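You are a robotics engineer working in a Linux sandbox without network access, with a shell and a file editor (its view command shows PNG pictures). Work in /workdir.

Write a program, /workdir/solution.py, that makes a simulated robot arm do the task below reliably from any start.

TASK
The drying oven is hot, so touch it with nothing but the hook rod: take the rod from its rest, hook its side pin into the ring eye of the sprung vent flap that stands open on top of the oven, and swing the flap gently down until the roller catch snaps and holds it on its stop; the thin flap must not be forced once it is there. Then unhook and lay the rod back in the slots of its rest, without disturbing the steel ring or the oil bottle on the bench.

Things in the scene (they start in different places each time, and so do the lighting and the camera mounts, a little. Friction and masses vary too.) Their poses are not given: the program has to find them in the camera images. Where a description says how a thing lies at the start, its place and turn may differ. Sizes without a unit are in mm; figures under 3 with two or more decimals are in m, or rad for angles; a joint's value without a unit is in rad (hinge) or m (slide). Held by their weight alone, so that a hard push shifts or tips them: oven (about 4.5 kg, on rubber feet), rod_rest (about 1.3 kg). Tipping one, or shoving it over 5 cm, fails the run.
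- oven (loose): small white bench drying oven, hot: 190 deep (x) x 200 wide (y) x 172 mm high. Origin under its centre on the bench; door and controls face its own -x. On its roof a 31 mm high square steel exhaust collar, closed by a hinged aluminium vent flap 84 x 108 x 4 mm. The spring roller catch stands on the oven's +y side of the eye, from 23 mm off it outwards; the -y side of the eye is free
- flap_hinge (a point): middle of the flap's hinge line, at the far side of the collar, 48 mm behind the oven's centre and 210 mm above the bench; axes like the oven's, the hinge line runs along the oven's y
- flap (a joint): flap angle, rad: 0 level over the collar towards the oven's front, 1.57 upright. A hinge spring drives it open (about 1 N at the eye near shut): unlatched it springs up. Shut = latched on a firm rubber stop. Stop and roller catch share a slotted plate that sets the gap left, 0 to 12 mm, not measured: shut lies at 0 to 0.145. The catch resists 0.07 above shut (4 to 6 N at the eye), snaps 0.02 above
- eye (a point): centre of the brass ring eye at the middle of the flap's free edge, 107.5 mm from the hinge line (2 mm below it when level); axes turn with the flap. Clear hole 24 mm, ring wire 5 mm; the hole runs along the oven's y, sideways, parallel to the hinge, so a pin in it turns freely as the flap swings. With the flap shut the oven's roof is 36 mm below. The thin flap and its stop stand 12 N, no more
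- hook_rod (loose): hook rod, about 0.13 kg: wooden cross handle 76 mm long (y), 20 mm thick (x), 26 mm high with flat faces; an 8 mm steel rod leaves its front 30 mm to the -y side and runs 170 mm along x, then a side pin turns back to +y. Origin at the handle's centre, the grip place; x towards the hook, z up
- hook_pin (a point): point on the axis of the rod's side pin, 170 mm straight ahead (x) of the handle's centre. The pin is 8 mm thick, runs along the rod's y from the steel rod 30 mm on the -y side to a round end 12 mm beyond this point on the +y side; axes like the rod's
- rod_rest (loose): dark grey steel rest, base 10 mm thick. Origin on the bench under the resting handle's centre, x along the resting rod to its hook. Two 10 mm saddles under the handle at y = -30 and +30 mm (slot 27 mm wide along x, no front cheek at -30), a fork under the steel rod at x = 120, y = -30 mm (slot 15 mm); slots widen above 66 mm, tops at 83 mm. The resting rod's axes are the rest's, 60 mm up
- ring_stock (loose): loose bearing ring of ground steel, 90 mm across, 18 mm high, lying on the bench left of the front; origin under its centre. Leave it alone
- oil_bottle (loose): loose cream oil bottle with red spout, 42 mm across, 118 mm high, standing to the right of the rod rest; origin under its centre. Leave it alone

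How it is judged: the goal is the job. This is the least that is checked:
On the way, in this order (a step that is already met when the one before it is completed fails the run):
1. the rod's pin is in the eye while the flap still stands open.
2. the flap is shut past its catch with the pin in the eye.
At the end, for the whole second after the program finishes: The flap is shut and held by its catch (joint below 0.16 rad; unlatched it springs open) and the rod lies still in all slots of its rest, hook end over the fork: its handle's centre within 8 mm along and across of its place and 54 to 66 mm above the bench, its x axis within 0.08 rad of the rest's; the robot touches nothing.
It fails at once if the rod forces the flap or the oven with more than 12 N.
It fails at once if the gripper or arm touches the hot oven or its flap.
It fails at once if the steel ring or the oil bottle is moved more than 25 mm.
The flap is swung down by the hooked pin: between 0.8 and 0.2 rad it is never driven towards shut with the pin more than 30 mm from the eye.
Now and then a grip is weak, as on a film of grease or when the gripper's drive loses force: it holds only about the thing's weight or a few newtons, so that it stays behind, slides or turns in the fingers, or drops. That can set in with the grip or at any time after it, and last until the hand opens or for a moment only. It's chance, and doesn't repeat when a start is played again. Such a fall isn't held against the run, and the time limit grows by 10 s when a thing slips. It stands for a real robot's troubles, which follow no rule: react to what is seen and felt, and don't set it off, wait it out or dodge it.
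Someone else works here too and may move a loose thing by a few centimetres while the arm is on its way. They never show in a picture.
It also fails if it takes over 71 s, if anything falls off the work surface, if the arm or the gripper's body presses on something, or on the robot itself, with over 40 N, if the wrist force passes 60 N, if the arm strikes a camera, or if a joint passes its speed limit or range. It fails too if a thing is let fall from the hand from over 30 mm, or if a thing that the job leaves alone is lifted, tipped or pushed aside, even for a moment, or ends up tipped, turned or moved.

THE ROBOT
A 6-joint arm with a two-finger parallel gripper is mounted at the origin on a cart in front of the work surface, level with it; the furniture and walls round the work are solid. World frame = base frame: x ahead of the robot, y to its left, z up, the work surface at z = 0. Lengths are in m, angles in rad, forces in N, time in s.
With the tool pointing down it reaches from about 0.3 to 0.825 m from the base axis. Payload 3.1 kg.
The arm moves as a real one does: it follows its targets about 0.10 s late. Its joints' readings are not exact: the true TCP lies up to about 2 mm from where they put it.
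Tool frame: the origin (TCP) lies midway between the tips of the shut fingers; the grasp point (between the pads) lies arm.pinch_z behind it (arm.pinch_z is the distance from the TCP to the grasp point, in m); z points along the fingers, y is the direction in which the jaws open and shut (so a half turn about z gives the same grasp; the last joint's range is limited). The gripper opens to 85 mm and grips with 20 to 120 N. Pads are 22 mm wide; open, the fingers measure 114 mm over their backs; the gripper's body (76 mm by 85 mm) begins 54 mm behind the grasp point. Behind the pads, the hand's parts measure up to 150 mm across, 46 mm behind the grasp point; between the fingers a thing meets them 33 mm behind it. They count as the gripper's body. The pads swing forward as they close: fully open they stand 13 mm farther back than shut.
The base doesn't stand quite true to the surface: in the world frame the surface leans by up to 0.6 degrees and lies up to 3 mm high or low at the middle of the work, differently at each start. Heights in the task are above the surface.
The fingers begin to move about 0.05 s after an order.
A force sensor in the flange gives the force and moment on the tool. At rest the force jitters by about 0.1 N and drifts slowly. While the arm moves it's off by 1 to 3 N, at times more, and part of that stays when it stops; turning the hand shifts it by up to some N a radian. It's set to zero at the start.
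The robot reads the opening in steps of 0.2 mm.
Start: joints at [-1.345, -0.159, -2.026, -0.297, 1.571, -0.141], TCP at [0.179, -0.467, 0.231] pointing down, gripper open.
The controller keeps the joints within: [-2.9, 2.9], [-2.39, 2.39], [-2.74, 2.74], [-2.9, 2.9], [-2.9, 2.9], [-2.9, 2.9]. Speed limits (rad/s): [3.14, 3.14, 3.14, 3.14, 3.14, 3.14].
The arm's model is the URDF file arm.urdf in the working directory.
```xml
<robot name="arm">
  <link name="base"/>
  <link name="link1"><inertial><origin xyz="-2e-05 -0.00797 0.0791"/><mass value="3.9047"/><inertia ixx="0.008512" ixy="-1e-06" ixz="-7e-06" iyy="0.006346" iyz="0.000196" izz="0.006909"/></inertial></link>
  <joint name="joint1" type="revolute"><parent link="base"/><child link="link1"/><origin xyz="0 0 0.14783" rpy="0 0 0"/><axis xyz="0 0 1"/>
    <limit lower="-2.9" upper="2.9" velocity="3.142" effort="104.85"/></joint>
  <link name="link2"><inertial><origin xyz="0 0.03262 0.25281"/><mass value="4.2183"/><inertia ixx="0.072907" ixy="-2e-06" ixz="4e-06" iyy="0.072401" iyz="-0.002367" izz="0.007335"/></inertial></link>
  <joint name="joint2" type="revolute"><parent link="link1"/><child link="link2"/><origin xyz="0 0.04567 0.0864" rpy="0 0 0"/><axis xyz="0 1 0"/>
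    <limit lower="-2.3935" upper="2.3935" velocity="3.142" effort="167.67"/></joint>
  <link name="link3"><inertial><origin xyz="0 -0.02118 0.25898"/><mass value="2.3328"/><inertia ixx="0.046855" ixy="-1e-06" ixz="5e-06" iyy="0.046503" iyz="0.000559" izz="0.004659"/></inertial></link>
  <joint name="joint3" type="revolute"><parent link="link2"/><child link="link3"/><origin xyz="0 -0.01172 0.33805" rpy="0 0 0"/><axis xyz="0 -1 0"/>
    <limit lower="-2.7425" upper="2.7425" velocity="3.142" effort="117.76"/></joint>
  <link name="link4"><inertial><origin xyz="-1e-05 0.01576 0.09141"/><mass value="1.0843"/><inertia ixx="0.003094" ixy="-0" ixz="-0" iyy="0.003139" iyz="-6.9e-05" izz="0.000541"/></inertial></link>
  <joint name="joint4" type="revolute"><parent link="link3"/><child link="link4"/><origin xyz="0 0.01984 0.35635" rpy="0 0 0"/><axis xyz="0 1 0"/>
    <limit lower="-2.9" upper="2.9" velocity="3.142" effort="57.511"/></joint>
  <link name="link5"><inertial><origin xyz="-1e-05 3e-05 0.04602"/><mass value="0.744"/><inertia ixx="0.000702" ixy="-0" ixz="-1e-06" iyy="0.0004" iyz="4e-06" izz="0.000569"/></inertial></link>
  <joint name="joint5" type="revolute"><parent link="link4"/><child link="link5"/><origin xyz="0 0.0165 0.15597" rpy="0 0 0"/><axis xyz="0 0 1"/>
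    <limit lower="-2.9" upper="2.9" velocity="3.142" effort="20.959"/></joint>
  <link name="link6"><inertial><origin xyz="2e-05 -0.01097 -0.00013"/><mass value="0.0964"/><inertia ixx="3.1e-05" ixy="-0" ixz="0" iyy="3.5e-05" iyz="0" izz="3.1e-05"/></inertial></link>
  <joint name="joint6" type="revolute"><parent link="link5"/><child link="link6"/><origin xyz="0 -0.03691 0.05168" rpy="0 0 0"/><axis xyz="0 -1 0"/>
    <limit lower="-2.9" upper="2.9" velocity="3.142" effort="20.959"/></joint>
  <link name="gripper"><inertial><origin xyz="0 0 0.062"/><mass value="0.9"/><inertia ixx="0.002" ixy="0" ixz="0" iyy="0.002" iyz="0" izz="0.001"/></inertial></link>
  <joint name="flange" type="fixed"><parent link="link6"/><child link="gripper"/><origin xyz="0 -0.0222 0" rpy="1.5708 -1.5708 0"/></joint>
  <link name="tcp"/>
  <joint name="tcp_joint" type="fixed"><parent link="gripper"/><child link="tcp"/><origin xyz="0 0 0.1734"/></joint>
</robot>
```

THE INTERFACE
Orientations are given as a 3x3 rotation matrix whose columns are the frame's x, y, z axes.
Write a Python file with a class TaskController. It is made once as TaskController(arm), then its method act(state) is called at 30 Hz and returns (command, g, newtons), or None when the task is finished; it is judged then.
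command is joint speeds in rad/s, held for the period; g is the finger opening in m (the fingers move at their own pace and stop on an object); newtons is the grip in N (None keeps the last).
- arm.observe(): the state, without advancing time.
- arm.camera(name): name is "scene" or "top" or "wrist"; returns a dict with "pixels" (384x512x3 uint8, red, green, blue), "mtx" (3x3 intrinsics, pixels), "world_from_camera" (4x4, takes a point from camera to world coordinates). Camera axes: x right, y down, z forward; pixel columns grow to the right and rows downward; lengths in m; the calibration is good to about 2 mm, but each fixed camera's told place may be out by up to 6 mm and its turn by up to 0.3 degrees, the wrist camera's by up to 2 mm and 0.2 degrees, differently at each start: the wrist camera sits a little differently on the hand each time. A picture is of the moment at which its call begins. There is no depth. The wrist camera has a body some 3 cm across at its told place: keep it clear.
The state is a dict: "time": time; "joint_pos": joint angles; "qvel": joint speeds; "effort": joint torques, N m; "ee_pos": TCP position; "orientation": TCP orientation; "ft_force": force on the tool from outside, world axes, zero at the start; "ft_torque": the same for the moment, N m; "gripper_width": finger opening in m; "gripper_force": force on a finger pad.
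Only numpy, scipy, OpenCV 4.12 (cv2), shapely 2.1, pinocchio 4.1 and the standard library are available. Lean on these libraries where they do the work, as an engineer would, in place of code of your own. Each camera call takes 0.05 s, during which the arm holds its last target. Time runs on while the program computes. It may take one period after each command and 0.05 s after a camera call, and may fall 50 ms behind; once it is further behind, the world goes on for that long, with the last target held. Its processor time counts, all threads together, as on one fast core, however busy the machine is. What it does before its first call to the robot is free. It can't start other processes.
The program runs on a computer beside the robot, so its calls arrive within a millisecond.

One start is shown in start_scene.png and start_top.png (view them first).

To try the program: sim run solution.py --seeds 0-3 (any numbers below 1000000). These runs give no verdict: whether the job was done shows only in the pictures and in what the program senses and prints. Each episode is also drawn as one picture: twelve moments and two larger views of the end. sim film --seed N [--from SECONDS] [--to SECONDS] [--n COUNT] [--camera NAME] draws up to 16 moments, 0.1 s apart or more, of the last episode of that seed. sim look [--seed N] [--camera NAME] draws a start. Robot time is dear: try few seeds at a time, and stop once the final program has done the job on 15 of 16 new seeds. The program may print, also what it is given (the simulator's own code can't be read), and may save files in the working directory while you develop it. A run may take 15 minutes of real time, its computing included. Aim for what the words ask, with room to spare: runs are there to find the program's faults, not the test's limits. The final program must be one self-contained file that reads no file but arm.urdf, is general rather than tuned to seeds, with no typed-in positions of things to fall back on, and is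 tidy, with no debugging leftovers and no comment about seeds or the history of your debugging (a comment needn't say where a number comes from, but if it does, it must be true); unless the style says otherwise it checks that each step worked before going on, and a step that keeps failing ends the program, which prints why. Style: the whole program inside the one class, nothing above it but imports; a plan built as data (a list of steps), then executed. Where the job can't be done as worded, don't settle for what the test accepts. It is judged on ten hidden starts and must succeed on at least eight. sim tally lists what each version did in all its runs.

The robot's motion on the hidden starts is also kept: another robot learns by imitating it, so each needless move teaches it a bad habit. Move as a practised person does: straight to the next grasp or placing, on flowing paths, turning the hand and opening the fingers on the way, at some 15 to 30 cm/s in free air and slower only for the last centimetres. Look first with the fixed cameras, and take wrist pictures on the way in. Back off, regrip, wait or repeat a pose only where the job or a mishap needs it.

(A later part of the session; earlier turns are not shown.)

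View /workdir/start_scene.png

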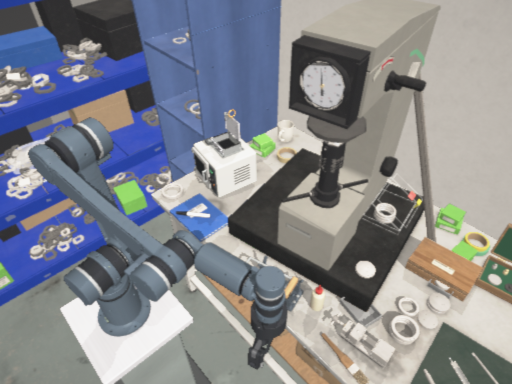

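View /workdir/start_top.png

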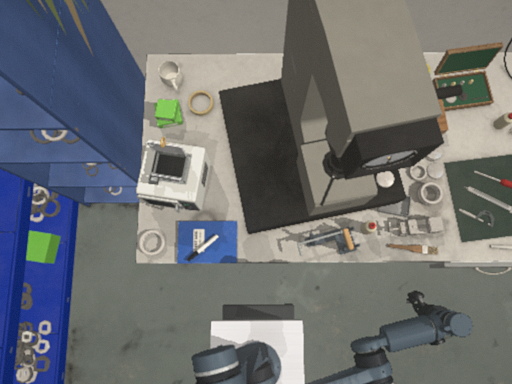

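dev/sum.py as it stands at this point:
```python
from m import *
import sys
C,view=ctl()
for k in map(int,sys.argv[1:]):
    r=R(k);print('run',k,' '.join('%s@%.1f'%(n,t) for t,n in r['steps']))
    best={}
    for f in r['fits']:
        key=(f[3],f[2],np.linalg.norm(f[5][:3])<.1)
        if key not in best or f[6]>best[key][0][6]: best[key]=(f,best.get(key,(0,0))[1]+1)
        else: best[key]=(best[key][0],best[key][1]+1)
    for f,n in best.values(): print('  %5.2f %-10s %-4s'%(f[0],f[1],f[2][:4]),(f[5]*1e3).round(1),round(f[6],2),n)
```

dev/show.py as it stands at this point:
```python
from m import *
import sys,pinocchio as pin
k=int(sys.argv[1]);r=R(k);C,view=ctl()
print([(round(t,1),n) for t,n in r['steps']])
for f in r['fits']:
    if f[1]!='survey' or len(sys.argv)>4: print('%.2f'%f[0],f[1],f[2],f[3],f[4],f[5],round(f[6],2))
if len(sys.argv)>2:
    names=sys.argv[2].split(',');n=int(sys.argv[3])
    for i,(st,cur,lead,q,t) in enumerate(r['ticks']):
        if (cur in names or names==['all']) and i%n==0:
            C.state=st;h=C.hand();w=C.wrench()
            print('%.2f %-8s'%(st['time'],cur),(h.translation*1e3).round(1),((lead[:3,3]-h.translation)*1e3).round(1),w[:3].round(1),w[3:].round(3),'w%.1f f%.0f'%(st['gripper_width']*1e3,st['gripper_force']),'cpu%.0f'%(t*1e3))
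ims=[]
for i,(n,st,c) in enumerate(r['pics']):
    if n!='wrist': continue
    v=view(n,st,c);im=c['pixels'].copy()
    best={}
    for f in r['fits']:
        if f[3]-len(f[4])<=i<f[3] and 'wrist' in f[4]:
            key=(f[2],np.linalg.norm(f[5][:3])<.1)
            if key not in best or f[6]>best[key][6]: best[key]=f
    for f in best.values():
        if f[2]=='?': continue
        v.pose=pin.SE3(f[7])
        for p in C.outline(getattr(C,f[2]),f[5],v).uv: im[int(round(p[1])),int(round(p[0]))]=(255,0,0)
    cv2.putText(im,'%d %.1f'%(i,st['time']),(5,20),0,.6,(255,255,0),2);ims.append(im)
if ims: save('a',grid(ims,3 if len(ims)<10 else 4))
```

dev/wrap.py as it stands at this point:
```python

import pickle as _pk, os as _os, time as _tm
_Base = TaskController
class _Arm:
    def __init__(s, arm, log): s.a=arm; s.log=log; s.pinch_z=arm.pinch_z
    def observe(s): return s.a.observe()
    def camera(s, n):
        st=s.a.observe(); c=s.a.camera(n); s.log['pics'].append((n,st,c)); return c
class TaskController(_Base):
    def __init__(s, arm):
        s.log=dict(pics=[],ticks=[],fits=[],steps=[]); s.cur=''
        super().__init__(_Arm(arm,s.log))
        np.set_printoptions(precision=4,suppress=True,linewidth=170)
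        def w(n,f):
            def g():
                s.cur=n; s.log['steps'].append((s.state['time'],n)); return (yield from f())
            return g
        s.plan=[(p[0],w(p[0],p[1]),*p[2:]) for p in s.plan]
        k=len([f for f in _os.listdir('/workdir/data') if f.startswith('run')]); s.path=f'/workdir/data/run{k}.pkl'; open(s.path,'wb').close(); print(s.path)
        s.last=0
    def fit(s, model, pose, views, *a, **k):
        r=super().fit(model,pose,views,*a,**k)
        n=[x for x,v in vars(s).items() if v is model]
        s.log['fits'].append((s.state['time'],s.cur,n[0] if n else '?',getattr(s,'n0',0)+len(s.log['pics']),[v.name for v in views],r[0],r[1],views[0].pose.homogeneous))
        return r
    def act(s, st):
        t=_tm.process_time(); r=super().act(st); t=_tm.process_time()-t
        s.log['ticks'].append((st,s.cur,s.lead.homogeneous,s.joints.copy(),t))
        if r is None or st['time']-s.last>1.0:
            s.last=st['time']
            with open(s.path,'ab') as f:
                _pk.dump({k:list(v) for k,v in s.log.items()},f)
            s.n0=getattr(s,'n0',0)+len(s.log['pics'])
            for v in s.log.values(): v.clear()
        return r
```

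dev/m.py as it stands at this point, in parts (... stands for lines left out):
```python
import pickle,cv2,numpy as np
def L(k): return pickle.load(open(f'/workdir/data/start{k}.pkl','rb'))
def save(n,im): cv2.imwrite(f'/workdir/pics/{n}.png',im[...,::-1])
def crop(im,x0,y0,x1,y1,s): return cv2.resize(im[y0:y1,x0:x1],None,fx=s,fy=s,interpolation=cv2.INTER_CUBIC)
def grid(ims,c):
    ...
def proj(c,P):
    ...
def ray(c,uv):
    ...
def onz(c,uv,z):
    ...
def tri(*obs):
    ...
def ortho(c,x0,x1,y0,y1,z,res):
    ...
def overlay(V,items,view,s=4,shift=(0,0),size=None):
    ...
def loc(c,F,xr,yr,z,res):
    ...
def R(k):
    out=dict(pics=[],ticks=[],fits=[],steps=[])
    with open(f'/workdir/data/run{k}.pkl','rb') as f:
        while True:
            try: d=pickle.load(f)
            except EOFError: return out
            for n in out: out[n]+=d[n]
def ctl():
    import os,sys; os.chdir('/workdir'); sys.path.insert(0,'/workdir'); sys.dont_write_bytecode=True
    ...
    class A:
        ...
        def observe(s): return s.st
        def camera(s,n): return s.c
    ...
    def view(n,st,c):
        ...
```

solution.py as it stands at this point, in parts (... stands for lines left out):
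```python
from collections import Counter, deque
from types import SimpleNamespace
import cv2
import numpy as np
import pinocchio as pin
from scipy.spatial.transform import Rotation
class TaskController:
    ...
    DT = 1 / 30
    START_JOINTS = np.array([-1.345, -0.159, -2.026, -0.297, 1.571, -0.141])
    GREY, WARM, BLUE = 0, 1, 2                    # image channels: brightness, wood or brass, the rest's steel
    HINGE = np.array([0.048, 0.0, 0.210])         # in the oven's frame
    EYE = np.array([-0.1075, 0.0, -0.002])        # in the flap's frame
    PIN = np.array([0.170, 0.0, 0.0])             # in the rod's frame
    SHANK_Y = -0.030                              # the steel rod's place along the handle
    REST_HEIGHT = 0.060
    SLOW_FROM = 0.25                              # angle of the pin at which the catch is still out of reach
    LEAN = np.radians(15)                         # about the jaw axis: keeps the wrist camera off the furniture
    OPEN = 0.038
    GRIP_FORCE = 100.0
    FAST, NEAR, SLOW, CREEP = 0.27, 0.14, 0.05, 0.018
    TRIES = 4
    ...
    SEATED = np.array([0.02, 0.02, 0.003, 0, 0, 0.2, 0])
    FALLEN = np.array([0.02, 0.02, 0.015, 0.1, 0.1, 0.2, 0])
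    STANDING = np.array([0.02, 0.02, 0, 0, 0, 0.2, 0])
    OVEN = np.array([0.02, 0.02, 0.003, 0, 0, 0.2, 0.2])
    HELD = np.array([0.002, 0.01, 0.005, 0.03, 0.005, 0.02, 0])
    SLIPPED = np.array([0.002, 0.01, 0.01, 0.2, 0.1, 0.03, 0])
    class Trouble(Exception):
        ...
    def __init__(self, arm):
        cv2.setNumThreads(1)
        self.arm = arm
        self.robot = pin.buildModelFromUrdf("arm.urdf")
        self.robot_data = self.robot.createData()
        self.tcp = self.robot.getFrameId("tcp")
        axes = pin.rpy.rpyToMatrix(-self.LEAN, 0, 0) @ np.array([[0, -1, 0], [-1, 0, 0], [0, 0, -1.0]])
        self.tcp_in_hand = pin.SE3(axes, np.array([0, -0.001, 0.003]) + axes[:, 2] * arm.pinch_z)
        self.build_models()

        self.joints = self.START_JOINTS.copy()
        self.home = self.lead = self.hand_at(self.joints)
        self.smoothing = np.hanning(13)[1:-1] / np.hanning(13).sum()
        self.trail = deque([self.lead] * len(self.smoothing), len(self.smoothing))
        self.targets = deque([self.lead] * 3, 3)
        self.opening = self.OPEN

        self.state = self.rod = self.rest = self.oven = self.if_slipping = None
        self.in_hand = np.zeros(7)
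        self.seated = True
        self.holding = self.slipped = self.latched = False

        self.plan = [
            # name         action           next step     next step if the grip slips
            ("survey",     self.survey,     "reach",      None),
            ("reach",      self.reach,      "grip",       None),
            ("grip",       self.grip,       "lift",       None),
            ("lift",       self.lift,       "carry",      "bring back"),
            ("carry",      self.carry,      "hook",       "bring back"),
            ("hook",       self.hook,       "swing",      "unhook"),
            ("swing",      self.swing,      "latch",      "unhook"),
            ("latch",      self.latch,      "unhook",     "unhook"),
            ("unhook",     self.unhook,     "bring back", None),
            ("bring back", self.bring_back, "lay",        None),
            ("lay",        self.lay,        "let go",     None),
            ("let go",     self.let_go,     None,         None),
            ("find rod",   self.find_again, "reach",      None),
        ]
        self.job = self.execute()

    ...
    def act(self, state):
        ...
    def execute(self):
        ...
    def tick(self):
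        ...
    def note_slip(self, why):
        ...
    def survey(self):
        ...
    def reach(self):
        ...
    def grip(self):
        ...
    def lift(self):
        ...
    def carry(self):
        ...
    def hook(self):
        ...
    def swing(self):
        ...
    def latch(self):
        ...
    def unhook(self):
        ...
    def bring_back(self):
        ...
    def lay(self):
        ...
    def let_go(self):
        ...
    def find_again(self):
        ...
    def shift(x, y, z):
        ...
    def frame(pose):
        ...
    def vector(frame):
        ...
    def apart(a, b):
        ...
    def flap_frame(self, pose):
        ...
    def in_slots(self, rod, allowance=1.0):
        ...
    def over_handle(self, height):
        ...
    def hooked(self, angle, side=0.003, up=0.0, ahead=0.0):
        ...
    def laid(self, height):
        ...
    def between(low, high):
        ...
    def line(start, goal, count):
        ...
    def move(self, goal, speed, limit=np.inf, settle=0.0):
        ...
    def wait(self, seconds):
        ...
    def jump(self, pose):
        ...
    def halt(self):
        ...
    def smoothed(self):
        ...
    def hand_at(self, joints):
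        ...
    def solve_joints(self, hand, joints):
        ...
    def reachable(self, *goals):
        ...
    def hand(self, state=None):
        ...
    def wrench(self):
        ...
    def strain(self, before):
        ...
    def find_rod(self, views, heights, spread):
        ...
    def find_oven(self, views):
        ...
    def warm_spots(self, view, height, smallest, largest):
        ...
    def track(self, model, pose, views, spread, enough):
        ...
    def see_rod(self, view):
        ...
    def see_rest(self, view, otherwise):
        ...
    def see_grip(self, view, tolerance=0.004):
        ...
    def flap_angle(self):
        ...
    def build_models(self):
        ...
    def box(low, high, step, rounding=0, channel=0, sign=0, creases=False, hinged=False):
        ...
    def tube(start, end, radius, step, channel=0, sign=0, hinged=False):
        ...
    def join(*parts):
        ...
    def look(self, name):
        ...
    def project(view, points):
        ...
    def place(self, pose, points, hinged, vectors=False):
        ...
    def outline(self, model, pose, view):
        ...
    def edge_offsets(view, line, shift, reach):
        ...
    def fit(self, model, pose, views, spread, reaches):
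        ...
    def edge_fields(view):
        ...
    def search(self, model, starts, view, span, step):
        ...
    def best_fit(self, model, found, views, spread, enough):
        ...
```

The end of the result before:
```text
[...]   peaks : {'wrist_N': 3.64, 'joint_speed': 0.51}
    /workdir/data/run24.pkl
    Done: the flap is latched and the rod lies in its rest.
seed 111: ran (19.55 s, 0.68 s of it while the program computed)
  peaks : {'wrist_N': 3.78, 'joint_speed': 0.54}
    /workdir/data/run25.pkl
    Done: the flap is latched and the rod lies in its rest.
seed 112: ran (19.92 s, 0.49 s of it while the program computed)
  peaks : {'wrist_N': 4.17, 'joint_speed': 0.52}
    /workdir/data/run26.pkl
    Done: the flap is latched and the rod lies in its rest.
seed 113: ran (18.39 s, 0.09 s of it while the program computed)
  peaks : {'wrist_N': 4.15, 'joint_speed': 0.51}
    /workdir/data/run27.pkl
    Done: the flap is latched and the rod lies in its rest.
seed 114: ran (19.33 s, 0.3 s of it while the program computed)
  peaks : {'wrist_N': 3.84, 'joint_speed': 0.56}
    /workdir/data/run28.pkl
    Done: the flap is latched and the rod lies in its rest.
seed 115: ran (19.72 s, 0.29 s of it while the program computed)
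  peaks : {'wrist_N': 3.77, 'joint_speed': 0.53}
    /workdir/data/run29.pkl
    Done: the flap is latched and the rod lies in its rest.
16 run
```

```bash
cd /workdir; python3 - <<'E'
s=open('dev/wrap.py').read()
s=s.replace("s.path=f'/workdir/data/run{k}.pkl'; open(s.path,'wb').close(); print(s.path)","\n        while True:\n            s.path=f'/workdir/data/run{k}.pkl'\n            try: open(s.path,'xb').close(); break\n            except FileExistsError: k+=1\n        print(s.path)")
open('dev/wrap.py','w').write(s)
E
cd dev; cat > ends.py <<'E'
import cv2,glob,sys,os,numpy as np
from m import grid
ims=[]
for s in range(int(sys.argv[1]),int(sys.argv[2])+1):
    im=cv2.imread(max(glob.glob(f'/workdir/pics/film_*_{s}.png'),key=os.path.getmtime))
    a=cv2.resize(im[800:990,740:890],(190,240));b=cv2.resize(im[830:1030,20:500],(576,240));o=np.hstack([a,b]);cv2.putText(o,str(s),(3,230),0,.7,(0,0,255),2);ims.append(o)
cv2.imwrite('/workdir/pics/c.png',grid(ims,2))
E
python3 ends.py 100 115; python3 sum.py 16 21; python3 show.py 21 carry,"bring back",lay,"let go" 3 | sed -n '/^5.[5-9]/,/^11/p'; python3 show.py 16 lift,"bring back",lay,"let go" 3 | sed -n '/^3.[5-9]/,/^8/p' | head -40; python3 show.py 21 > /dev/null
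```

View /workdir/pics/c.png

```text
run 16 survey@0.0 reach@0.0 grip@3.3 lift@3.7 bring back@3.8 lay@3.8 let go@5.1 reach@6.0 grip@7.2 lift@7.5 carry@8.3 hook@10.6 swing@12.4 latch@13.8 unhook@15.7 bring back@17.0 lay@19.3 let go@20.9
   0.00 survey     rod_ [ 423.6 -210.4   60.     0.     0.  1707.3    0. ] 0.85 3
   0.00 survey     oven [ 624.8  230.9   -0.9    0.     0.   -41.  1734.9] 0.64 6
   1.93 reach      rod_ [ 427.6 -198.6   51.4    0.     0.  1714.7    0. ] 0.69 3
   2.31 reach      rod_ [ 424.7 -200.7   49.9    0.     0.  1706.     0. ] 0.78 3
   2.31 reach      rest [ 425.3 -197.   -10.1    0.     0.  1713.7    0. ] 0.64 1
   3.79 bring back rod_ [-0.  -0.1  7.7  5.3  1.9 -7.6  0. ] 0.95 1
   6.04 let go     rod_ [ 424.8 -197.9   52.8    0.     0.  1717.8    0. ] 0.68 3
   6.28 reach      rod_ [ 425.1 -197.6   60.     0.     0.  1717.8    0. ] 0.8 3
   6.28 reach      rest [ 425.8 -201.8   -0.     0.     0.  1708.7    0. ] 0.72 1
   8.26 lift       rod_ [ 0.1  0.7 -2.9 -8.3 -0.5 -5.5  0. ] 0.94 1
  10.61 carry      rod_ [ 0.1  0.6 -2.6  4.  -0.8 -5.6  0. ] 0.94 1
  10.61 carry      oven [ 625.7  241.6   -1.3    0.     0.   -37.3 1795. ] 0.73 3
  15.86 unhook     rod_ [-0.1  0.6 -0.9  5.1 -0.2 -6.1  0. ] 0.83 1
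  19.26 bring back rod_ [ 0.1  0.6 -2.5 -1.9 -0.9 -5.4  0. ] 0.95 1
  19.26 bring back rest [ 426.  -201.1   -2.8    0.     0.  1705.8    0. ] 0.65 1
  21.91 let go     rod_ [ 426.7 -201.1   60.8    0.     0.  1707.5    0. ] 0.79 3
run 21 survey@0.0 reach@0.0 grip@3.4 lift@3.7 carry@4.5 bring back@5.9 lay@7.5 let go@9.1 reach@10.1 grip@11.4 lift@11.7 carry@12.5 hook@14.9 swing@16.6 latch@17.9 unhook@20.0 bring back@21.3 lay@23.6 let go@25.3
   0.00 survey     rod_ [ 429.6 -236.    60.1    0.     0.  1814.7    0. ] 0.89 3
   0.00 survey     oven [ 635.8  216.1   -0.8    0.     0.   -22.7 1616.9] 0.64 6
   2.11 reach      rod_ [ 430.  -231.2   59.9    0.     0.  1825.6    0. ] 0.86 3
   2.42 reach      rod_ [ 430.1 -231.3   59.9    0.     0.  1824.7    0. ] 0.86 3
   2.42 reach      rest [ 430.8 -231.7   -0.1    0.     0.  1828.2    0. ] 0.91 1
   4.47 lift       rod_ [-0.8  1.3  0.2  2.5 -0.1 -7.6  0. ] 0.94 1
   7.46 bring back rod_ [-1.   1.3 -1.1 13.5 -0.4 -2.6  0. ] 0.86 1
   7.46 bring back rest [ 429.8 -231.6    0.1    0.     0.  1821.6    0. ] 0.78 1
  10.07 let go     rod_ [ 430.9 -231.1   60.1    0.     0.  1827.4    0. ] 0.88 3
  10.41 reach      rod_ [ 431.3 -231.1   60.3    0.     0.  1827.7    0. ] 0.77 3
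  10.41 reach      rest [ 430.5 -231.8    0.3    0.     0.  1825.1    0. ] 0.88 1
  12.46 lift       rod_ [-1.   1.  -0.2  2.7  0.  -1.   0. ] 0.91 1
  14.88 carry      rod_ [-1.   1.2  0.2  9.7  0.  -6.8  0. ] 0.89 1
  14.88 carry      oven [ 639.7  221.9   -2.1    0.     0.   -25.7 1587.3] 0.79 3
  20.16 unhook     rod_ [-0.9  1.1  0.1  7.8  0.3 -1.7  0. ] 0.75 1
  23.62 bring back rod_ [-1.   1.   0.1  6.   0.2 -0.8  0. ] 0.89 1
  23.62 bring back rest [ 430.6 -231.3    0.2    0.     0.  1828.7    0. ] 0.7 1
  26.31 let go     rod_ [ 431.8 -231.    60.3    0.     0.  1835.1    0. ] 0.81 3
5.53 carry    [434.7 -90.  281. ] [ 8.  60.  55.1] [ 1.4 -0.9 -1.6] [ 0.271  0.045 -0.1  ] w18.5 f98 cpu0
5.62 carry    [436.1 -70.6 299.3] [14.6 58.4 42.4] [ 1.4  1.5 -2.8] [ 0.271  0.041 -0.066] w18.5 f98 cpu0
5.72 carry    [438.5 -51.5 316.6] [20.2 57.1 30.7] [ 0.4 -0.4 -0.3] [ 0.27   0.042 -0.078] w18.5 f98 cpu0
5.83 carry    [443.  -32.4 331. ] [23.7 55.8 21.8] [ 0.5 -0.3 -0.4] [ 0.289  0.089 -0.101] w18.5 f98 cpu0
5.92 bring back [450.1 -12.8 338.1] [17.3 27.6  6.3] [ 3.1 -1.1 -2.2] [ 0.298  0.072 -0.069] w19.8 f14 cpu0
6.03 bring back [457.7   5.2 343.2] [  6.5 -12.  -14.1] [ 2.7 -0.1 -1.4] [ 0.282  0.056 -0.099] w18.3 f99 cpu0
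6.12 bring back [463.4  16.7 344.8] [ -2.3 -45.1 -31.2] [ 2.9 -0.   0.9] [ 0.235 -0.044 -0.048] w18.3 f99 cpu1
6.22 bring back [465.4  10.  340.7] [ -7.5 -60.1 -42.5] [2.5 1.2 2.2] [ 0.268  0.019 -0.087] w18.3 f99 cpu0
6.33 bring back [463.5  -8.2 324.8] [ -8.8 -63.6 -42. ] [ 1.9  1.9 -0.4] [ 0.343  0.07  -0.097] w18.3 f99 cpu0
6.42 bring back [460.7 -29.6 309.4] [ -9.  -63.8 -41.9] [2.9 0.2 0.8] [ 0.284  0.058 -0.119] w18.3 f99 cpu1
6.53 bring back [457.4 -51.3 294.1] [ -8.9 -63.8 -42. ] [ 3.3  0.5 -1.8] [ 0.286  0.06  -0.103] w18.3 f99 cpu0
6.62 bring back [454.4 -73.  281.1] [ -9.  -63.8 -44.4] [ 4.  -1.5 -0.7] [ 0.302  0.081 -0.138] w18.3 f99 cpu2
6.72 bring back [451.2 -94.6 265.9] [ -9.  -63.8 -44.6] [ 2.6 -0.6 -1.5] [ 0.33   0.077 -0.113] w18.3 f99 cpu0
6.83 bring back [ 447.7 -117.5  250.6] [ -8.6 -62.6 -44.7] [ 3.9 -0.3  0.2] [ 0.295  0.034 -0.118] w18.3 f99 cpu1
6.92 bring back [ 444.5 -139.5  235.2] [ -8.5 -62.2 -44.7] [ 3.3 -1.4 -1.7] [ 0.301  0.056 -0.115] w18.3 f99 cpu0
7.03 bring back [ 441.3 -161.1  219.8] [ -8.5 -62.2 -44.7] [ 3.8 -0.  -1.3] [ 0.292  0.053 -0.147] w18.3 f99 cpu0
7.12 bring back [ 438.1 -182.7  204.1] [ -6.3 -47.9 -43.3] [ 4.4 -2.6  0.6] [ 0.269  0.096 -0.151] w18.3 f99 cpu1
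7.22 bring back [ 432.7 -202.4  184.7] [ -0.9 -28.2 -37.5] [ 4.5 -1.8 -2.9] [ 0.344  0.065 -0.08 ] w18.3 f99 cpu0
7.33 bring back [ 428.  -222.4  169.3] [  3.8  -8.2 -35.8] [ 2.2 -0.6 -0.3] [ 0.275  0.098 -0.102] w18.3 f99 cpu0
7.42 bring back [ 428.1 -230.9  156.8] [  3.7   0.3 -36.9] [ 2.3 -1.2 -2. ] [ 0.309  0.05  -0.094] w18.3 f99 cpu1
7.58 lay      [ 428.8 -234.1  142.5] [  2.5   3.6 -32.7] [ 3.6 -1.5 -1.2] [ 0.34   0.017 -0.076] w18.3 f99 cpu0
7.67 lay      [ 429.9 -234.3  132.8] [  1.    3.9 -33.1] [ 4.1 -2.2 -1.2] [ 0.311  0.065 -0.084] w18.3 f99 cpu0
7.78 lay      [ 429.7 -233.8  120.1] [  1.1   3.5 -26.5] [ 3.3 -2.3 -0.6] [ 0.319  0.078 -0.108] w18.3 f99 cpu1
7.88 lay      [ 429.4 -233.6  109.1] [  1.4   3.3 -19.5] [ 3.6 -2.1 -0.4] [ 0.35   0.088 -0.063] w18.3 f99 cpu0
7.97 lay      [ 429.1 -233.4  100.1] [  1.8   3.1 -14.5] [ 3.5 -1.9 -0.6] [ 0.34   0.074 -0.079] w18.3 f99 cpu0
8.07 lay      [ 429.  -233.3   93.8] [  1.8   3.  -12.2] [ 3.3 -0.9 -1. ] [ 0.338  0.069 -0.079] w18.3 f99 cpu0
8.18 lay      [ 429.3 -233.2   89.5] [  1.6   2.9 -11.9] [ 2.5 -1.4 -0.6] [ 0.35   0.083 -0.097] w18.3 f99 cpu0
8.28 lay      [ 429.3 -233.1   85.3] [  1.5   2.8 -11.6] [ 3.6 -0.8 -0.9] [ 0.32   0.068 -0.114] w18.3 f99 cpu0
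8.38 lay      [ 429.5 -232.6   81. ] [  1.3   2.3 -11.4] [ 2.6 -1.4 -1.2] [ 0.324  0.069 -0.073] w18.3 f99 cpu0
8.47 lay      [ 429.9 -231.8   76.8] [  1.    1.5 -11.2] [ 2.8 -2.   0.1] [ 0.337  0.072 -0.072] w18.3 f99 cpu0
8.57 lay      [ 430.3 -231.    72.8] [ 0.5  0.7 -8.5] [ 3.1 -1.5 -0.9] [ 0.31   0.057 -0.096] w18.3 f99 cpu1
8.68 lay      [ 430.5 -230.5   68.8] [ 0.4  0.3 -4.9] [ 3.2 -1.8 -0.3] [ 0.323  0.063 -0.081] w18.3 f99 cpu2
8.78 lay      [ 430.5 -230.2   65.5] [ 0.3 -0.  -2.9] [ 3.3 -1.5 -0.7] [ 0.342  0.075 -0.08 ] w18.3 f99 cpu2
8.88 lay      [ 430.6 -230.1   64. ] [ 0.2 -0.1 -2.6] [ 3.3 -1.4 -0.7] [ 0.327  0.067 -0.104] w18.3 f99 cpu0
8.97 lay      [ 430.7 -230.2   63.3] [ 0.1 -0.1 -3.1] [ 3.1 -1.7 -0.3] [ 0.319  0.07  -0.084] w18.3 f99 cpu0
9.07 lay      [ 430.9 -230.2   62.5] [-0.1 -0.  -3.6] [ 4.  -1.2  1.4] [ 0.238 -0.078 -0.074] w18.3 f100 cpu1
9.18 let go   [ 431.4 -230.3   62.2] [-0.6  0.  -0.3] [ 3.2 -1.9  0.8] [ 0.045 -0.002 -0.131] w19.8 f20 cpu0
9.28 let go   [ 431.1 -230.4   62. ] [-0.3  0.1  4.5] [ 3.  -1.5  0.7] [ 0.24   0.067 -0.104] w34.2 f0 cpu2
9.38 let go   [ 431.1 -230.4   62. ] [-0.3  0.1 18.5] [ 3.7 -1.6  0.4] [ 0.221  0.036 -0.108] w37.9 f0 cpu0
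9.47 let go   [ 430.3 -229.8   61.5] [ 0.6 -0.5 33. ] [ 4.  -2.  -0.7] [ 0.291  0.015 -0.079] w37.9 f0 cpu0
9.57 let go   [ 429.8 -229.5   67.7] [ 1.1 -0.8 40.8] [ 2.8 -1.3 -1.7] [ 0.199 -0.006 -0.074] w37.9 f0 cpu1
9.68 let go   [ 428.9 -228.7   78.8] [ 2.  -1.6 43.7] [ 3.2 -1.6 -0.4] [ 0.179 -0.014 -0.095] w37.9 f0 cpu0
9.78 let go   [ 427.8 -227.7   91.2] [ 3.  -2.5 40.6] [ 3.4 -1.4 -0.4] [ 0.238  0.014 -0.099] w37.9 f0 cpu0
9.88 let go   [ 427.9 -227.9  105.2] [ 2.9 -2.4 26.7] [ 3.5 -1.3 -0.6] [ 0.22   0.013 -0.112] w37.9 f0 cpu0
9.97 let go   [ 428.2 -228.1  117.8] [ 2.6 -2.2 14.1] [ 3.3 -1.8  0.5] [ 0.199  0.014 -0.102] w37.9 f0 cpu0
12.57 carry    [ 428.8 -228.6  122.1] [ 3.4 17.  46.3] [ 2.7 -2.  -2.1] [ 0.193  0.064 -0.103] w18.5 f98 cpu0
12.68 carry    [ 427.6 -227.3  131.9] [ 5.5 35.3 55. ] [ 3.  -1.5 -2.8] [ 0.298  0.089 -0.098] w18.5 f98 cpu0
12.78 carry    [ 428.4 -221.1  147.7] [ 5.7 48.7 57.7] [ 2.8 -1.2 -2.7] [ 0.324  0.101 -0.088] w18.5 f98 cpu0
12.88 carry    [ 431.3 -208.2  168.4] [ 3.6 55.3 55.4] [ 2.2 -1.4 -0.3] [ 0.245  0.116 -0.115] w18.5 f98 cpu0
12.97 carry    [ 433.1 -189.7  188. ] [ 2.8 56.4 54.3] [ 3.  -1.4 -1.8] [ 0.288  0.05  -0.092] w18.5 f98 cpu2
13.07 carry    [ 433.9 -170.1  206.3] [ 2.9 56.3 54.4] [ 2.9 -0.5 -0.4] [ 0.247  0.056 -0.084] w18.5 f98 cpu0
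13.18 carry    [ 432.8 -149.2  220.6] [ 4.9 55.  58.7] [ 4.2 -0.6 -2.3] [ 0.342  0.031 -0.071] w18.5 f98 cpu0
13.28 carry    [ 433.5 -129.7  238.1] [ 5.1 55.  59.6] [ 3.3 -0.4 -0.5] [ 0.289  0.05  -0.093] w18.5 f98 cpu0
13.38 carry    [ 434.7 -110.4  256.5] [ 4.9 55.2 59.6] [ 2.4 -0.2 -1.2] [ 0.286  0.048 -0.118] w18.5 f98 cpu0
13.47 carry    [435.8 -91.  274.9] [ 4.7 55.4 59.7] [2.4 1.2 1. ] [ 0.287  0.064 -0.11 ] w18.5 f98 cpu0
13.57 carry    [436.9 -71.7 293.3] [11.2 53.8 46.9] [ 2.2  1.5 -1.2] [ 0.272  0.043 -0.09 ] w18.5 f98 cpu0
13.68 carry    [438.5 -52.4 311.3] [17.2 52.3 34.5] [ 2.  -0.7 -1.3] [ 0.293  0.051 -0.09 ] w18.5 f98 cpu0
13.78 carry    [441.7 -33.4 327. ] [21.6 51.1 24.4] [ 1.6 -0.3 -0.4] [ 0.299  0.074 -0.095] w18.5 f98 cpu1
13.88 carry    [447.7 -13.3 336.5] [23.1 48.9 20.5] [ 1.8 -0.7 -1.2] [ 0.23   0.097 -0.1  ] w18.5 f98 cpu0
13.97 carry    [454.6   4.9 342. ] [23.8 48.4 20.6] [ 2.   0.4 -2.1] [ 0.284  0.05  -0.099] w18.5 f98 cpu1
14.07 carry    [462.   22.6 347.5] [24.  48.5 20.7] [ 1.2 -0.5 -2.3] [ 0.286  0.058 -0.052] w18.5 f98 cpu0
14.18 carry    [469.5  40.3 353.1] [24.1 48.6 20.7] [ 1.7 -0.1 -0.1] [ 0.287  0.076 -0.074] w18.5 f98 cpu0
14.28 carry    [477.   58.  358.7] [24.2 48.6 20.7] [ 1.5  1.1 -1.2] [ 0.289  0.067 -0.065] w18.5 f98 cpu0
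14.38 carry    [484.5  75.7 364.3] [24.2 48.7 20.7] [ 0.4 -0.2 -1.6] [ 0.297  0.069 -0.046] w18.5 f98 cpu0
14.47 carry    [492.   93.4 369.9] [24.3 48.8 20.6] [ 0.6  0.7 -0.4] [ 0.274  0.067 -0.039] w18.5 f98 cpu0
14.57 carry    [499.6 111.1 375.6] [24.3 48.8 20.6] [ 0.2  1.2 -1. ] [ 0.296  0.073 -0.005] w18.5 f98 cpu0
14.68 carry    [507.1 128.8 381.3] [16.7 31.1 14.9] [-0.6  0.4 -1. ] [ 0.294  0.06  -0.02 ] w18.5 f98 cpu0
14.78 carry    [514.5 145.  386.8] [ 9.4 15.   9.4] [-0.6 -0.5 -1.2] [0.299 0.029 0.006] w18.5 f98 cpu1
21.43 bring back [397.9 191.7 230.1] [ -4.8 -19.5  21.8] [ 0.1  1.5 -0.6] [0.33  0.005 0.011] w18.5 f98 cpu0
21.52 bring back [393.6 189.5 238.7] [  2.9 -36.5  11.2] [-0.1  0.5 -1.7] [ 0.29   0.072 -0.021] w18.5 f98 cpu0
21.62 bring back [392.  186.3 250. ] [  8.  -52.4  -2. ] [-0.1  3.   0.3] [ 0.387 -0.012 -0.012] w18.5 f98 cpu0
21.73 bring back [393.5 171.2 253.1] [  9.9 -56.5  -7. ] [-0.8  0.5 -2.6] [ 0.3    0.086 -0.036] w18.5 f98 cpu0
21.82 bring back [396.4 152.8 251.4] [ 10.3 -57.3  -7.2] [-0.2  1.5 -1.8] [ 0.265  0.05  -0.046] w18.5 f98 cpu0
21.93 bring back [399.9 133.6 249.4] [ 10.3 -57.3  -7.1] [ 0.   1.8 -2.5] [ 0.315  0.07  -0.047] w18.5 f98 cpu0
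22.02 bring back [403.6 113.7 247.8] [ 10.  -56.6  -7.4] [-0.2  2.3 -2.5] [ 0.3    0.059 -0.066] w18.5 f98 cpu0
22.12 bring back [407.1  94.4 245.9] [  9.9 -56.5  -7.4] [ 1.4  0.3 -0.9] [ 0.318  0.074 -0.084] w18.5 f98 cpu0
22.23 bring back [410.6  75.2 244. ] [  9.8 -56.5  -7.4] [ 1.4  1.1 -0.8] [ 0.309  0.071 -0.098] w18.5 f98 cpu1
22.32 bring back [414.1  56.  242.1] [  9.7 -56.5  -7.4] [ 1.3 -0.2 -1.4] [ 0.318  0.068 -0.098] w18.5 f98 cpu0
22.43 bring back [417.6  36.8 240.2] [  9.7 -56.5  -7.4] [2.9 1.  0.3] [ 0.324  0.072 -0.101] w18.5 f98 cpu0
22.52 bring back [421.   17.6 238.3] [  6.8 -63.6 -13.3] [ 3.7 -0.5 -1.8] [ 0.289  0.049 -0.121] w18.5 f98 cpu0
22.62 bring back [424.5  -2.  238. ] [  3.8 -70.4 -20.8] [ 3.2  1.4 -0.6] [ 0.289  0.025 -0.112] w18.5 f98 cpu2
22.73 bring back [427.1 -23.7 234.4] [  1.7 -75.1 -25.2] [ 3.1  0.  -1.5] [ 0.333  0.047 -0.124] w18.5 f98 cpu1
22.82 bring back [428.4 -48.4 228. ] [  0.9 -76.7 -26.6] [ 2.2 -1.  -1.4] [ 0.293  0.027 -0.124] w18.5 f98 cpu0
22.93 bring back [429.2 -74.6 220.2] [  0.7 -76.9 -26.6] [ 3.3 -0.5 -1.1] [ 0.31   0.055 -0.121] w18.5 f98 cpu0
23.02 bring back [ 429.2 -101.5  211.8] [  1.1 -76.3 -26. ] [ 3.3 -0.4  1.2] [ 0.26   0.048 -0.101] w18.5 f98 cpu0
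23.12 bring back [ 426.8 -127.6  199.1] [  4.  -76.7 -21.2] [ 3.1  0.5 -3.2] [ 0.344  0.033 -0.11 ] w18.5 f98 cpu0
23.23 bring back [ 427.4 -153.7  191.3] [  4.  -76.9 -21.3] [ 3.5 -1.1 -1.5] [ 0.29   0.05  -0.123] w18.5 f98 cpu0
23.32 bring back [ 428.  -179.9  183.6] [  3.4 -50.8 -27.1] [ 3.4 -1.4  0.7] [ 0.324  0.078 -0.13 ] w18.5 f98 cpu0
23.43 bring back [ 428.6 -205.7  176.3] [  2.8 -24.9 -33.5] [ 2.1 -3.2 -0.7] [ 0.265  0.087 -0.098] w18.5 f98 cpu0
23.52 bring back [ 426.7 -226.5  166.1] [  4.7  -4.1 -37. ] [ 1.2 -0.5 -0.6] [ 0.426  0.281 -0.146] w18.5 f98 cpu0
23.62 lay      [ 427.8 -233.1  154.9] [  3.6   2.6 -37.9] [ 2.2  0.  -1.9] [ 0.432  0.129 -0.113] w18.5 f98 cpu58
23.77 lay      [ 430.7 -235.   143.8] [  0.7   4.6 -36.2] [ 3.  -1.8  1.1] [ 0.212  0.064 -0.104] w18.5 f98 cpu0
23.88 lay      [ 430.6 -234.5  131.1] [  0.7   4.4 -32.9] [ 3.9 -1.3 -0.7] [ 0.353  0.068 -0.082] w18.5 f98 cpu0
23.98 lay      [ 430.5 -234.5  119.4] [  0.8   4.4 -27. ] [ 2.3 -1.9 -0.7] [ 0.316  0.064 -0.058] w18.5 f98 cpu2
24.07 lay      [ 430.6 -234.5  109.5] [  0.7   4.4 -21.1] [ 2.6 -2.4 -0.4] [ 0.342  0.079 -0.082] w18.5 f98 cpu1
24.18 lay      [ 430.5 -234.5  101.1] [  0.8   4.4 -16.8] [ 3.4 -2.  -1.1] [ 0.319  0.059 -0.07 ] w18.5 f98 cpu0
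24.27 lay      [ 430.6 -234.    94.7] [  0.8   3.9 -14.4] [ 4.1 -1.8 -1.1] [ 0.314  0.059 -0.096] w18.5 f98 cpu0
24.38 lay      [ 430.5 -233.2   89.4] [  0.8   3.1 -13. ] [ 3.  -2.4 -0.8] [ 0.305  0.049 -0.064] w18.5 f98 cpu0
24.48 lay      [ 430.4 -232.6   84.6] [  0.9   2.5 -12.2] [ 2.3 -1.6 -0.3] [ 0.316  0.071 -0.075] w18.5 f98 cpu0
24.57 lay      [ 430.6 -231.7   80. ] [  0.7   1.6 -11.7] [ 3.4 -1.6 -0.8] [ 0.313  0.052 -0.1  ] w18.5 f98 cpu0
24.68 lay      [ 430.8 -231.    75.7] [  0.5   0.9 -11.4] [ 3.2 -1.8 -0.3] [ 0.316  0.064 -0.098] w18.5 f98 cpu0
24.77 lay      [ 431.  -230.5   71.6] [ 0.3  0.4 -8.5] [ 3.1 -1.6 -1. ] [ 0.306  0.061 -0.059] w18.5 f98 cpu0
24.88 lay      [ 431.  -230.3   67.5] [ 0.3  0.2 -4.9] [ 3.3 -2.  -0.9] [ 0.316  0.056 -0.075] w18.5 f98 cpu0
24.98 lay      [ 431.  -230.1   64.3] [ 0.3 -0.  -2.8] [ 3.  -1.1 -0.8] [ 0.307  0.05  -0.087] w18.5 f98 cpu0
25.07 lay      [ 431.1 -230.    62.7] [ 0.2 -0.1 -2.4] [ 3.8 -1.7 -1.2] [ 0.309  0.06  -0.097] w18.5 f98 cpu1
25.18 lay      [ 431.2 -230.1   62.1] [ 0.1 -0.  -2.9] [ 3.2 -1.5 -0.6] [ 0.316  0.057 -0.095] w18.5 f98 cpu1
25.27 lay      [ 431.2 -230.    61.1] [ 0.1 -0.1 -3.1] [ 3.3 -1.6 -0.9] [ 0.322  0.068 -0.087] w18.5 f98 cpu0
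25.38 let go   [ 431.5 -230.3   60.5] [-0.2  0.2 -0.2] [ 4.2 -1.4  4.4] [ 0.364 -0.099 -0.06 ] w18.5 f98 cpu0
25.48 let go   [ 431.5 -230.2   60.3] [-0.2  0.1  0. ] [ 3.4 -2.1  0.8] [ 0.223  0.033 -0.066] w29.4 f0 cpu0
25.57 let go   [ 431.5 -230.2   60.3] [-0.2  0.1 14. ] [ 3.1 -2.   0. ] [ 0.238  0.037 -0.08 ] w37.9 f0 cpu0
25.68 let go   [ 431.3 -230.1   60.1] [ 0.  -0.  28.2] [ 2.7 -2.3  0.2] [ 0.221  0.056 -0.078] w37.9 f0 cpu0
25.77 let go   [ 430.3 -229.7   63.4] [ 1.  -0.4 38.9] [ 3.4 -2.3 -0.8] [ 0.229  0.005 -0.053] w37.9 f0 cpu1
25.88 let go   [ 429.6 -229.4   73.5] [ 1.7 -0.7 42.8] [ 3.8 -1.3 -1.2] [ 0.185 -0.002 -0.079] w37.9 f0 cpu0
25.98 let go   [ 428.2 -228.2   85.4] [ 3.1 -1.9 44.9] [ 4.7 -1.7  0.1] [ 0.217 -0.02  -0.074] w37.9 f0 cpu0
26.07 let go   [ 428.1 -228.1   99.1] [ 3.2 -2.  31.2] [ 3.3 -1.6 -0.3] [ 0.219  0.012 -0.056] w37.9 f0 cpu0
26.18 let go   [ 428.3 -228.3  112.5] [ 3.  -1.8 17.8] [ 4.4 -1.   0.3] [ 0.219  0.015 -0.086] w37.9 f0 cpu0
26.27 let go   [ 428.6 -228.5  122. ] [ 2.7 -1.6  8.3] [ 2.9 -1.2  0.8] [ 0.209  0.009 -0.077] w37.9 f0 cpu0
3.79 bring back rod_model 5 ['wrist'] [-0.     -0.0001  0.0077  0.0053  0.0019 -0.0076  0.    ] 0.95
6.04 let go rod_model 6 ['wrist'] [ 0.4248 -0.1979  0.0528  0.      0.      1.7178  0.    ] 0.68
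6.04 let go rod_model 6 ['wrist'] [ 0.4248 -0.198   0.0495  0.      0.      1.7186  0.    ] 0.63
6.04 let go rod_model 6 ['wrist'] [ 0.4248 -0.198   0.0494  0.      0.      1.7184  0.    ] 0.61
6.28 reach rod_model 8 ['wrist'] [ 0.4246 -0.1977  0.0484  0.      0.      1.719   0.    ] 0.72
6.28 reach rod_model 8 ['wrist'] [ 0.4248 -0.1975  0.0538  0.      0.      1.7179  0.    ] 0.72
6.28 reach rod_model 8 ['wrist'] [ 0.4251 -0.1976  0.06    0.      0.      1.7178  0.    ] 0.8
6.28 reach rest_model 8 ['wrist'] [ 0.4258 -0.2018 -0.      0.      0.      1.7087  0.    ] 0.72
8.26 lift rod_model 9 ['wrist'] [ 0.0001  0.0007 -0.0029 -0.0083 -0.0005 -0.0055  0.    ] 0.94
3.69 lift     [ 424.3 -200.6   49.6] [ 0.4 -0.1  6.6] [ 2.2 -2.4  3. ] [ 0.104 -0.088  0.016] w19.0 f98 cpu1
3.79 lay      [ 424.2 -200.5   49.5] [ 0.5  0.1 11.6] [ 1.7 -2.3  0.7] [ 0.151 -0.083 -0.007] w19.8 f19 cpu11
3.94 lay      [ 423.7 -200.2   49.9] [1.2 0.7 7.3] [ 2.9 -2.1 -0.6] [ 0.219 -0.043  0.01 ] w19.8 f11 cpu0
4.04 lay      [ 424.3 -200.4   54.9] [ 0.7  1.7 -1.7] [ 3.7 -2.9 -0.2] [ 0.177 -0.073  0.019] w19.8 f10 cpu0
4.14 lay      [ 424.9 -200.6   58.3] [ 0.3  2.8 -9.1] [ 3.1 -2.5  1.1] [ 0.184 -0.067  0.024] w19.8 f8 cpu0
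4.24 lay      [ 425.2 -200.5   57.6] [  0.1   3.5 -12.4] [ 2.5 -2.6  2.5] [ 0.114 -0.041  0.009] w19.8 f9 cpu1
4.34 lay      [ 425.3 -200.2   54.3] [ 0.   3.3 -9.1] [ 2.  -2.9  3.1] [ 0.119 -0.054 -0.023] w19.8 f11 cpu0
4.44 lay      [ 424.8 -199.5   49.8] [ 0.5  2.5 -5.3] [ 2.6 -2.3  2.3] [ 0.117 -0.016 -0.012] w19.8 f11 cpu0
4.54 lay      [ 424.4 -199.1   46.6] [ 0.9  2.1 -3.3] [ 1.6 -2.4  2.1] [ 0.116  0.025 -0.015] w19.8 f11 cpu0
4.64 lay      [ 424.2 -199.1   45.1] [ 1.   2.1 -3. ] [ 1.7 -2.1  2.2] [ 0.129  0.02  -0.018] w19.8 f11 cpu0
4.74 lay      [ 424.2 -198.9   44.1] [ 1.1  2.  -3.1] [ 1.4 -2.7  2.4] [ 0.121  0.033 -0.009] w19.8 f11 cpu0
4.84 lay      [ 424.2 -198.6   42.8] [ 1.1  1.6 -3. ] [ 2.1 -2.4  2.5] [ 0.131  0.043 -0.014] w19.8 f11 cpu1
4.94 lay      [ 424.2 -198.1   41.5] [ 1.   1.1 -2.9] [ 2.2 -1.8  2.3] [ 0.132  0.048 -0.017] w19.8 f11 cpu0
5.04 lay      [ 424.5 -197.6   40.4] [ 0.8  0.7 -2.2] [ 1.3 -2.1  3.9] [ 0.081  0.099 -0.032] w19.8 f11 cpu0
5.14 let go   [ 424.7 -197.5   39.8] [0.6 0.5 0.4] [ 1.7 -3.4  4.9] [-0.092 -0.086 -0.033] w21.3 f0 cpu1
5.24 let go   [ 424.9 -196.7   39.6] [ 0.4 -0.3  5.2] [ 2.4 -3.   2.5] [ 0.009 -0.038 -0.006] w35.6 f0 cpu0
5.34 let go   [ 424.9 -196.4   39.6] [ 0.3 -0.5 19.3] [ 2.3 -2.7  2.8] [ 0.021 -0.075 -0.009] w37.9 f0 cpu0
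5.44 let go   [ 424.5 -196.2   39.9] [ 0.8 -0.8 33. ] [ 2.1 -2.2  1. ] [ 0.145 -0.02   0.01 ] w37.9 f0 cpu1
5.54 let go   [ 424.8 -196.6   46.7] [ 0.5 -0.3 40.2] [ 2.8 -1.5  0.3] [ 0.156 -0.029  0.01 ] w37.9 f0 cpu0
5.64 let go   [ 425.4 -197.3   59.4] [-0.1  0.3 41.4] [ 2.  -2.1  0.6] [ 0.159 -0.029  0.004] w37.9 f0 cpu0
5.74 let go   [ 425.1 -197.1   73.1] [ 0.1  0.1 37. ] [ 1.4 -2.6  1.1] [ 0.146 -0.033  0.01 ] w37.9 f0 cpu0
5.84 let go   [ 423.8 -196.    85.7] [ 1.5 -1.  24.5] [ 2.  -2.7  1.1] [ 0.138 -0.028  0.016] w37.9 f0 cpu0
5.94 let go   [ 422.9 -195.2   96.9] [ 2.4 -1.7 13.3] [ 2.  -2.4  1.4] [ 0.143 -0.031  0.01 ] w37.9 f0 cpu1
7.59 lift     [ 425.3 -197.6   60.1] [-0.2  0.   9.2] [ 2.3 -2.6  3.4] [ 0.07  -0.162  0.022] w18.5 f98 cpu1
7.69 lift     [ 425.3 -197.6   60.1] [-0.2  0.  18.6] [ 2.5 -2.9  3. ] [ 0.06  -0.141  0.016] w18.5 f98 cpu0
7.79 lift     [ 423.9 -197.7   61.3] [ 1.2  0.1 28.4] [-0.6 -1.9 -2. ] [ 0.285  0.48  -0.062] w18.5 f98 cpu1
7.89 lift     [ 423.8 -197.4   68.4] [ 1.3 -0.1 35.1] [ 0.  -2.5 -0.8] [ 0.221  0.313 -0.028] w18.5 f98 cpu0
7.99 lift     [ 423.2 -197.    77.6] [ 1.9 -0.6 39.9] [ 0.9 -2.7 -0.6] [ 0.21   0.371 -0.027] w18.5 f98 cpu0
8.09 lift     [ 421.8 -195.6   87.3] [ 3.3 -2.  44.1] [ 1.5 -1.7 -0.8] [0.233 0.009 0.008] w18.5 f98 cpu1
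```

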